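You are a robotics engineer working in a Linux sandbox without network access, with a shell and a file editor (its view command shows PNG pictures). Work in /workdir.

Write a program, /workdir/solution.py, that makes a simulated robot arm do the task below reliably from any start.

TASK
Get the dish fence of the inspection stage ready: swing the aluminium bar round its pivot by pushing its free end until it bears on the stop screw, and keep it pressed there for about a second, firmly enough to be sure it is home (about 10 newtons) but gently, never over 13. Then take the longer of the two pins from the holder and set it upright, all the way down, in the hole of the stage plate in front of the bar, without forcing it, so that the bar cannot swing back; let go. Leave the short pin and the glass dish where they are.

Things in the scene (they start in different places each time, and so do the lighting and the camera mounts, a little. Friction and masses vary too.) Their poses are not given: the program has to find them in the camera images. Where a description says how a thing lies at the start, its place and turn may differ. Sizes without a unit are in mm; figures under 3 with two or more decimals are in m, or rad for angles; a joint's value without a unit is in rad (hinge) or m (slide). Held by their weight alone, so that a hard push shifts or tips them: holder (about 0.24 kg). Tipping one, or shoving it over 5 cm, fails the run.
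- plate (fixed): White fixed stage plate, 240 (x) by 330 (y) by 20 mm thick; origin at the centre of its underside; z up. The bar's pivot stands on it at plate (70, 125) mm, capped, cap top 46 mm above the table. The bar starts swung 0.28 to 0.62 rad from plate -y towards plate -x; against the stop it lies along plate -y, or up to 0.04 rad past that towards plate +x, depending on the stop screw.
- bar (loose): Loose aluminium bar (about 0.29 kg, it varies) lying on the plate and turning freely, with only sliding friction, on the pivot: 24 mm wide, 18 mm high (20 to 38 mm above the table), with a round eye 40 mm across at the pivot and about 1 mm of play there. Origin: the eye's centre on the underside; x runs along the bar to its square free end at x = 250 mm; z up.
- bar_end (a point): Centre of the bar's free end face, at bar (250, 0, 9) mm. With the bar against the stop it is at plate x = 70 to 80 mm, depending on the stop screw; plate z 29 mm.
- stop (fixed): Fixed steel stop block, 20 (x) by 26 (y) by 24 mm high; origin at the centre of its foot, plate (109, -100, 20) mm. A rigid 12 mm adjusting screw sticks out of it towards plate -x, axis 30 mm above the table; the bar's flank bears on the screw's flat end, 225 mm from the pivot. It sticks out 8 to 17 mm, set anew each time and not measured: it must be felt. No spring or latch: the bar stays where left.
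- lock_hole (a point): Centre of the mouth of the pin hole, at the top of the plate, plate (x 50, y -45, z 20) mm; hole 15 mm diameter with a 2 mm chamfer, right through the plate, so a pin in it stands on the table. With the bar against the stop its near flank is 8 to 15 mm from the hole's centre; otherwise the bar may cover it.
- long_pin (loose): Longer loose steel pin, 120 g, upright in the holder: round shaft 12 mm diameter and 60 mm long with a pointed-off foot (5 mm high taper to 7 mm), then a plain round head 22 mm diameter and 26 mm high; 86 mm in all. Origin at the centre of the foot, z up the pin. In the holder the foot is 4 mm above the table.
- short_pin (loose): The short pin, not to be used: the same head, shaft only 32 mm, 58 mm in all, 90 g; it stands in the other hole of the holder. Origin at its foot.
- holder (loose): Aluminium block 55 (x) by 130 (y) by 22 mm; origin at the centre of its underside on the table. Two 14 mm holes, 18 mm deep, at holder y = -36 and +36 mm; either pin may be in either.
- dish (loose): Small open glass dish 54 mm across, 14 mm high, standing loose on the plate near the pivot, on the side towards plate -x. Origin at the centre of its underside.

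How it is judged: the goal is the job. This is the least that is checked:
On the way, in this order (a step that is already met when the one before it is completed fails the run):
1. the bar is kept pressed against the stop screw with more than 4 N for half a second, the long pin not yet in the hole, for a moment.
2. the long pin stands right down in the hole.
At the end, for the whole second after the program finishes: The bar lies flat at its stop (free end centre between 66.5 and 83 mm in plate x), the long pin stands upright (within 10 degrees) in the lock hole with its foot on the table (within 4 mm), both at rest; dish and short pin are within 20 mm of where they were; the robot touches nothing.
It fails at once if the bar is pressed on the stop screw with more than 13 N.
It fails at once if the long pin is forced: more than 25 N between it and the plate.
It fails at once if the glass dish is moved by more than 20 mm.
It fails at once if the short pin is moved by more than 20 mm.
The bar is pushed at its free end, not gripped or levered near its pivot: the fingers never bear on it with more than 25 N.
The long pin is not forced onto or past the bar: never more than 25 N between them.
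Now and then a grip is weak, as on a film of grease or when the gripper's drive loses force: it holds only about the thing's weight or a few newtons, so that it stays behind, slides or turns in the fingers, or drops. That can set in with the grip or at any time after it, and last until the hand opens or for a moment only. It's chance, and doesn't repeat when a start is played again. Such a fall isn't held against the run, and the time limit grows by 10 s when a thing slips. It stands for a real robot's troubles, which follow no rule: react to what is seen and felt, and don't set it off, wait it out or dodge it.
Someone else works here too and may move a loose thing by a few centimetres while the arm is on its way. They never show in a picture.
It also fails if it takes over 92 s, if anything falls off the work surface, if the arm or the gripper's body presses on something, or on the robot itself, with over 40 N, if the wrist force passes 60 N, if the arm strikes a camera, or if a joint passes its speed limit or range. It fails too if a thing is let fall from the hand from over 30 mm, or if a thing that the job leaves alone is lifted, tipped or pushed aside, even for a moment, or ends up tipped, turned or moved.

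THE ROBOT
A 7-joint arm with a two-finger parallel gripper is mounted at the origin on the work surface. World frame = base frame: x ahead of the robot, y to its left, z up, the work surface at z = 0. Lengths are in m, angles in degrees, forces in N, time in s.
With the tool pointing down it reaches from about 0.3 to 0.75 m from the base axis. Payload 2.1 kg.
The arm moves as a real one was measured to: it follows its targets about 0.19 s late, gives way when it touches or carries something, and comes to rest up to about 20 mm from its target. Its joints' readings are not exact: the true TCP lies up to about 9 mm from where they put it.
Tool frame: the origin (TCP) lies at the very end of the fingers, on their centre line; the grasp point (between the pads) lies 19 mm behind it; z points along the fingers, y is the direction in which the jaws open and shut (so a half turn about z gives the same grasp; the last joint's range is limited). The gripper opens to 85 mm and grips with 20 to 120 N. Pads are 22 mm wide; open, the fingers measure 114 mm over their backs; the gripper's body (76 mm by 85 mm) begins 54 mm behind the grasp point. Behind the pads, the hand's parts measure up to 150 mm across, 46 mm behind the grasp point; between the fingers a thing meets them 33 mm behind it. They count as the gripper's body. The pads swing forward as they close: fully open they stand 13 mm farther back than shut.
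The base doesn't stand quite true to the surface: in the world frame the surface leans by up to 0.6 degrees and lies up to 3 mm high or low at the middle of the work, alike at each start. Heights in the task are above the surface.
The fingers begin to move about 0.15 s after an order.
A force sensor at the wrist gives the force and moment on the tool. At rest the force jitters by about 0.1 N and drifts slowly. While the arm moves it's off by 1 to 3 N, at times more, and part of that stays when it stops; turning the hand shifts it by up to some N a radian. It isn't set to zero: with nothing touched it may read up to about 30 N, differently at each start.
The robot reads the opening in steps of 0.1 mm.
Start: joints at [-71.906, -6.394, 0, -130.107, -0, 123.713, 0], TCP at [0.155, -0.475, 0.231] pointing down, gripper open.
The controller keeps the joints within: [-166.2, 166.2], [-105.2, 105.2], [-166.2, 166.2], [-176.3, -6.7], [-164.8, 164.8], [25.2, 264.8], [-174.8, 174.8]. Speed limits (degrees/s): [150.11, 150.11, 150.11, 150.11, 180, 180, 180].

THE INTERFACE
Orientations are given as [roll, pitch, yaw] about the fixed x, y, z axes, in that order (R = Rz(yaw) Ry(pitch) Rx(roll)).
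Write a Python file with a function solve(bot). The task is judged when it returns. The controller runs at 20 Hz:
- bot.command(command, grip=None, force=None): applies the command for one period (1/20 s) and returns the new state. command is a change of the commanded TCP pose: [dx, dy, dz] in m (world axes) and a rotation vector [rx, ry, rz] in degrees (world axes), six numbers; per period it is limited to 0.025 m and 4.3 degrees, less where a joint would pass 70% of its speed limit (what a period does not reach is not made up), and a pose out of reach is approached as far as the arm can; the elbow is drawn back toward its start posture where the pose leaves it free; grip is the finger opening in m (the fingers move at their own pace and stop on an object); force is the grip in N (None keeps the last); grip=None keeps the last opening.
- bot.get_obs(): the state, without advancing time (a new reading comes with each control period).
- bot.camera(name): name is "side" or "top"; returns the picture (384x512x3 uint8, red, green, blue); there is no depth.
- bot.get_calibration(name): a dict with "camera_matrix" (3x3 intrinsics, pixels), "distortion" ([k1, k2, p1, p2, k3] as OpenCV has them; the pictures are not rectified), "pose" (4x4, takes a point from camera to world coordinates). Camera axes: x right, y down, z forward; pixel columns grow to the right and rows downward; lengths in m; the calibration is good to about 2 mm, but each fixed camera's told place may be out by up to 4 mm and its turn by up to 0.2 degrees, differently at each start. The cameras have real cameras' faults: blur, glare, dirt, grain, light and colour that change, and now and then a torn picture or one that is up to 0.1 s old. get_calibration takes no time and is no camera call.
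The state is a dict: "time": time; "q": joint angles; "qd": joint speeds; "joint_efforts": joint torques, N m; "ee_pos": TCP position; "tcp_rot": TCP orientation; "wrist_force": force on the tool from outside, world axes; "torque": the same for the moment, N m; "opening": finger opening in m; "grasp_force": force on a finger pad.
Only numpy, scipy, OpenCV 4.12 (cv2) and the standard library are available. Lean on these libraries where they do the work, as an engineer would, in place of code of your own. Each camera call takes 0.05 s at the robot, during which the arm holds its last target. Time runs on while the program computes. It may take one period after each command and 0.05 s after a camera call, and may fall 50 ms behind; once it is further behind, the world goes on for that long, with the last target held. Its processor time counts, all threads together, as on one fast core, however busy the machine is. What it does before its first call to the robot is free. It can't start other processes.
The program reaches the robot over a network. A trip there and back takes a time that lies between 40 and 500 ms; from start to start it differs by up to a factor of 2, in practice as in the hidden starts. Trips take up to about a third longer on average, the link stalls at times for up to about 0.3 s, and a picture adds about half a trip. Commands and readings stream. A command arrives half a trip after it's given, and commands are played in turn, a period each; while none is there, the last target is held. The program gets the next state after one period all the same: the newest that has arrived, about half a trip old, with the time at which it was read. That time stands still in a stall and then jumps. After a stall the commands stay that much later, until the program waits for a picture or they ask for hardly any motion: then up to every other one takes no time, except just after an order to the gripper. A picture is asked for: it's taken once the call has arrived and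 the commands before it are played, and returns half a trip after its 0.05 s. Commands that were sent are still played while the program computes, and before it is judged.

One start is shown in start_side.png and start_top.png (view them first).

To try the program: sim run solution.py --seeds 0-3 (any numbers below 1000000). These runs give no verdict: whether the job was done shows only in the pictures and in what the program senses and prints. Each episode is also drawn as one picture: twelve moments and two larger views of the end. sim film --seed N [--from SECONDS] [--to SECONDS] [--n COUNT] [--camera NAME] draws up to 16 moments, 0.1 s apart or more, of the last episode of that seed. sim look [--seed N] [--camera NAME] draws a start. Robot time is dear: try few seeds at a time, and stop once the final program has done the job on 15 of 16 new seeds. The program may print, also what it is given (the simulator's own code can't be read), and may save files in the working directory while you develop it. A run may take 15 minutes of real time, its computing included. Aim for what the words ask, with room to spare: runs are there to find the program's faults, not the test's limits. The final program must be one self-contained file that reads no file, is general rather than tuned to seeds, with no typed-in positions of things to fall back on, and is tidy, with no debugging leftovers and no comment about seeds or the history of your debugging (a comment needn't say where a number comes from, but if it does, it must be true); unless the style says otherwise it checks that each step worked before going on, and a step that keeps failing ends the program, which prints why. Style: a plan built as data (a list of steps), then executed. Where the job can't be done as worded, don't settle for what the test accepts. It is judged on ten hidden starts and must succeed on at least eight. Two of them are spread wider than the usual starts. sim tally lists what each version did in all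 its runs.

View /workdir/start_side.png

View /workdir/start_top.png

```bash
cd /workdir; ls -la; sim --help; sim run --help; sim look --help; sim film --help; nproc; python3 -c "import cv2,scipy,numpy;print(cv2.__version__,scipy.__version__,numpy.__version__)"
```

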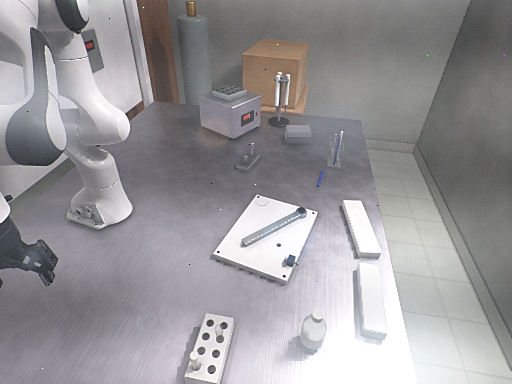

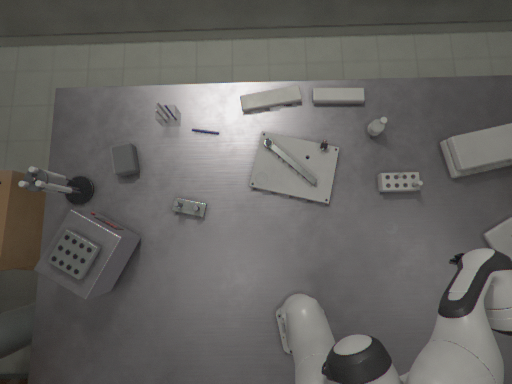

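```text
total 532
drwxr-xr-x  3 agent agent   4096 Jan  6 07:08 .
drwxr-xr-x 23 root  root    4096 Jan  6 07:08 ..
drwxr-xr-x  2 agent agent   4096 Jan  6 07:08 pics
-rw-r--r--  1 agent agent 271791 Jan  1  1970 start_side.png
-rw-r--r--  1 agent agent 256074 Jan  1  1970 start_top.png
usage: sim [-h] {run,look,film,tally} ...

positional arguments:
  {run,look,film,tally}

options:
  -h, --help            show this help message and exit
usage: sim run [-h] [--seeds SEEDS] [--film] program

positional arguments:
  program

options:
  -h, --help     show this help message and exit
  --seeds SEEDS
  --film
usage: sim look [-h] [--seed SEED] [--camera CAMERA]

options:
  -h, --help       show this help message and exit
  --seed SEED
  --camera CAMERA
usage: sim film [-h] [--seed SEED] [--from START] [--to STOP] [--n N]
                [--camera CAMERA]

options:
  -h, --help       show this help message and exit
  --seed SEED
  --from START
  --to STOP
  --n N
  --camera CAMERA
4
4.12.0 1.16.1 2.3.5
```

```bash
cd /workdir; python3 -c "
import cv2,numpy as np
a=cv2.imread('start_top.png');b=cv2.imread('start_side.png')
A=cv2.resize(a[110:240,160:360],None,fx=6,fy=6,interpolation=cv2.INTER_CUBIC)
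B=cv2.resize(b[130:295,170:370],None,fx=6,fy=6,interpolation=cv2.INTER_CUBIC)
cv2.imwrite('z.png',np.vstack([A,B]))"; sim look --seed 1; sim look --seed 2 --camera top; ls pics; sim tally
```

View /workdir/z.png

```text
picture: /workdir/pics/look_1.png
picture: /workdir/pics/look_2.png
look_1.png
look_2.png
no runs yet
```

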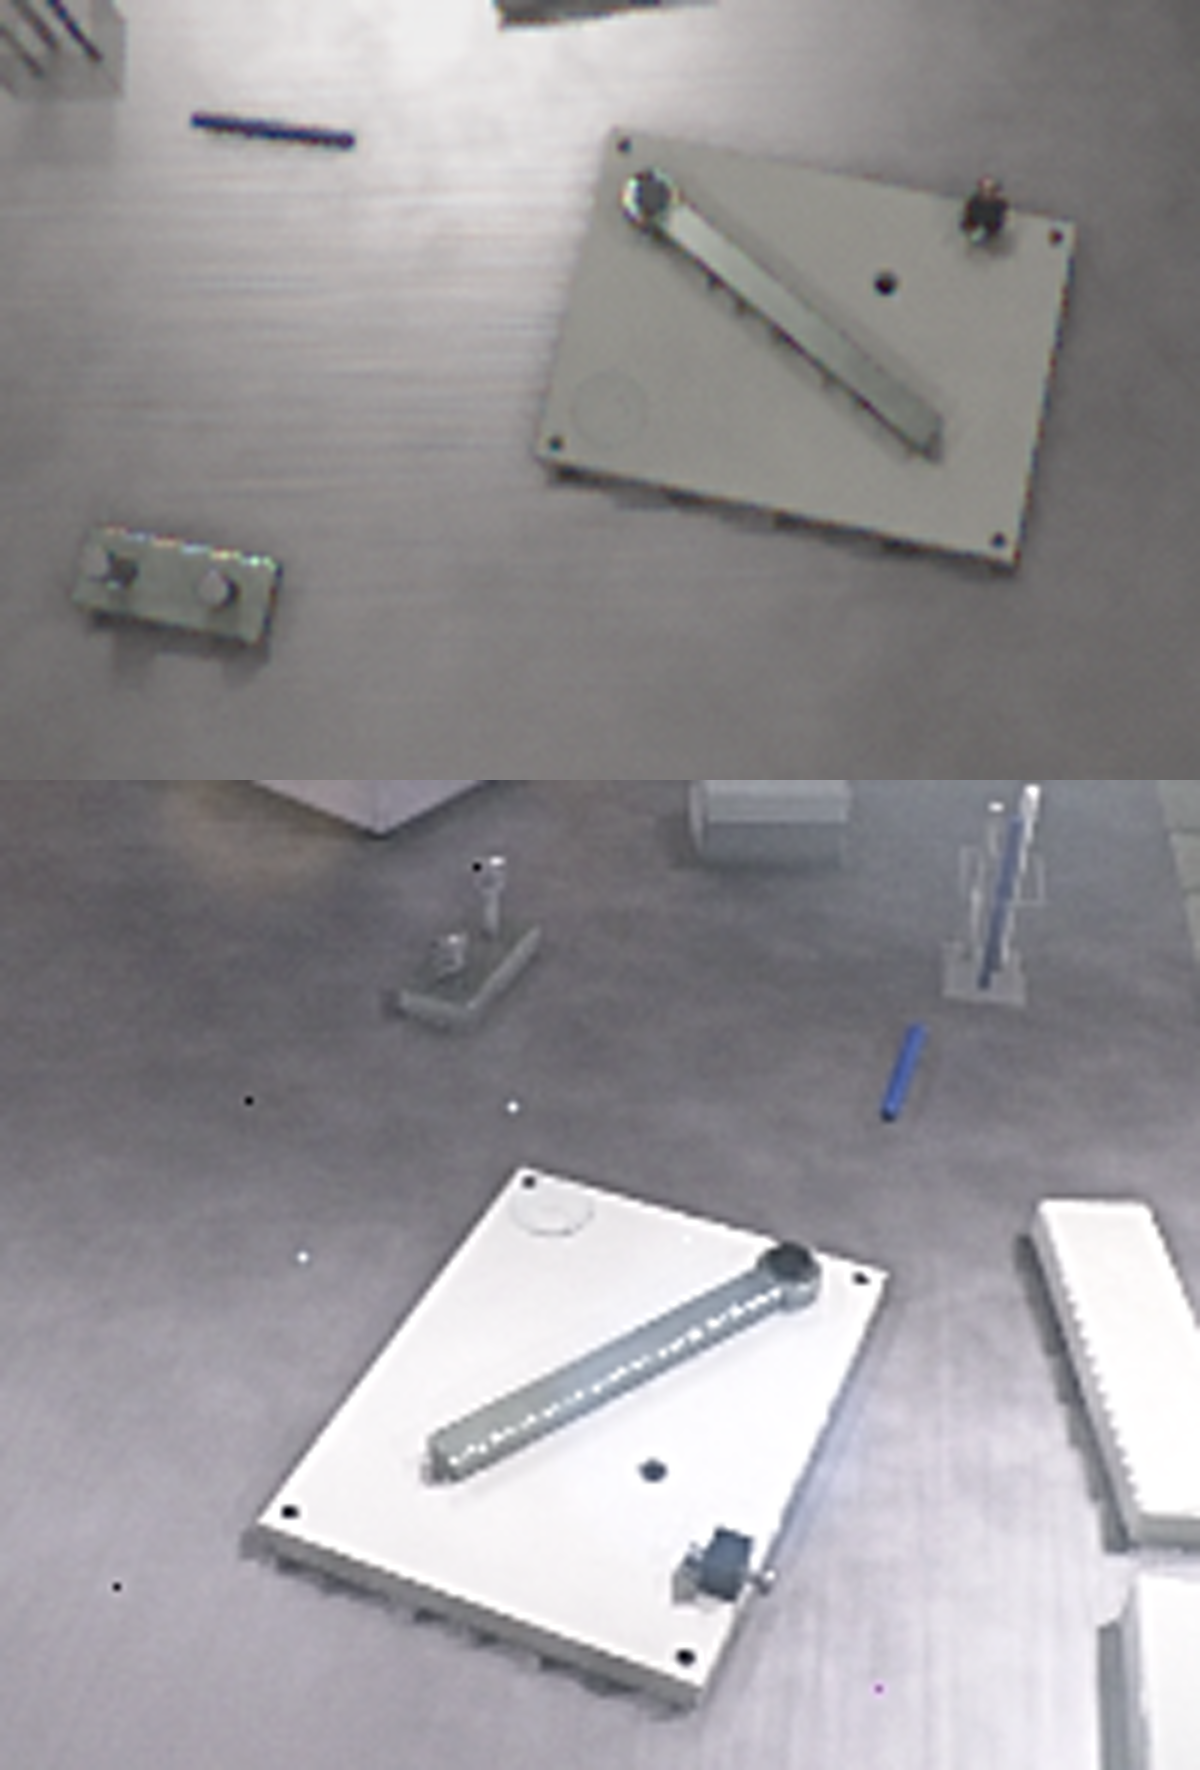

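View /workdir/pics/look_1.png

View /workdir/pics/look_2.png

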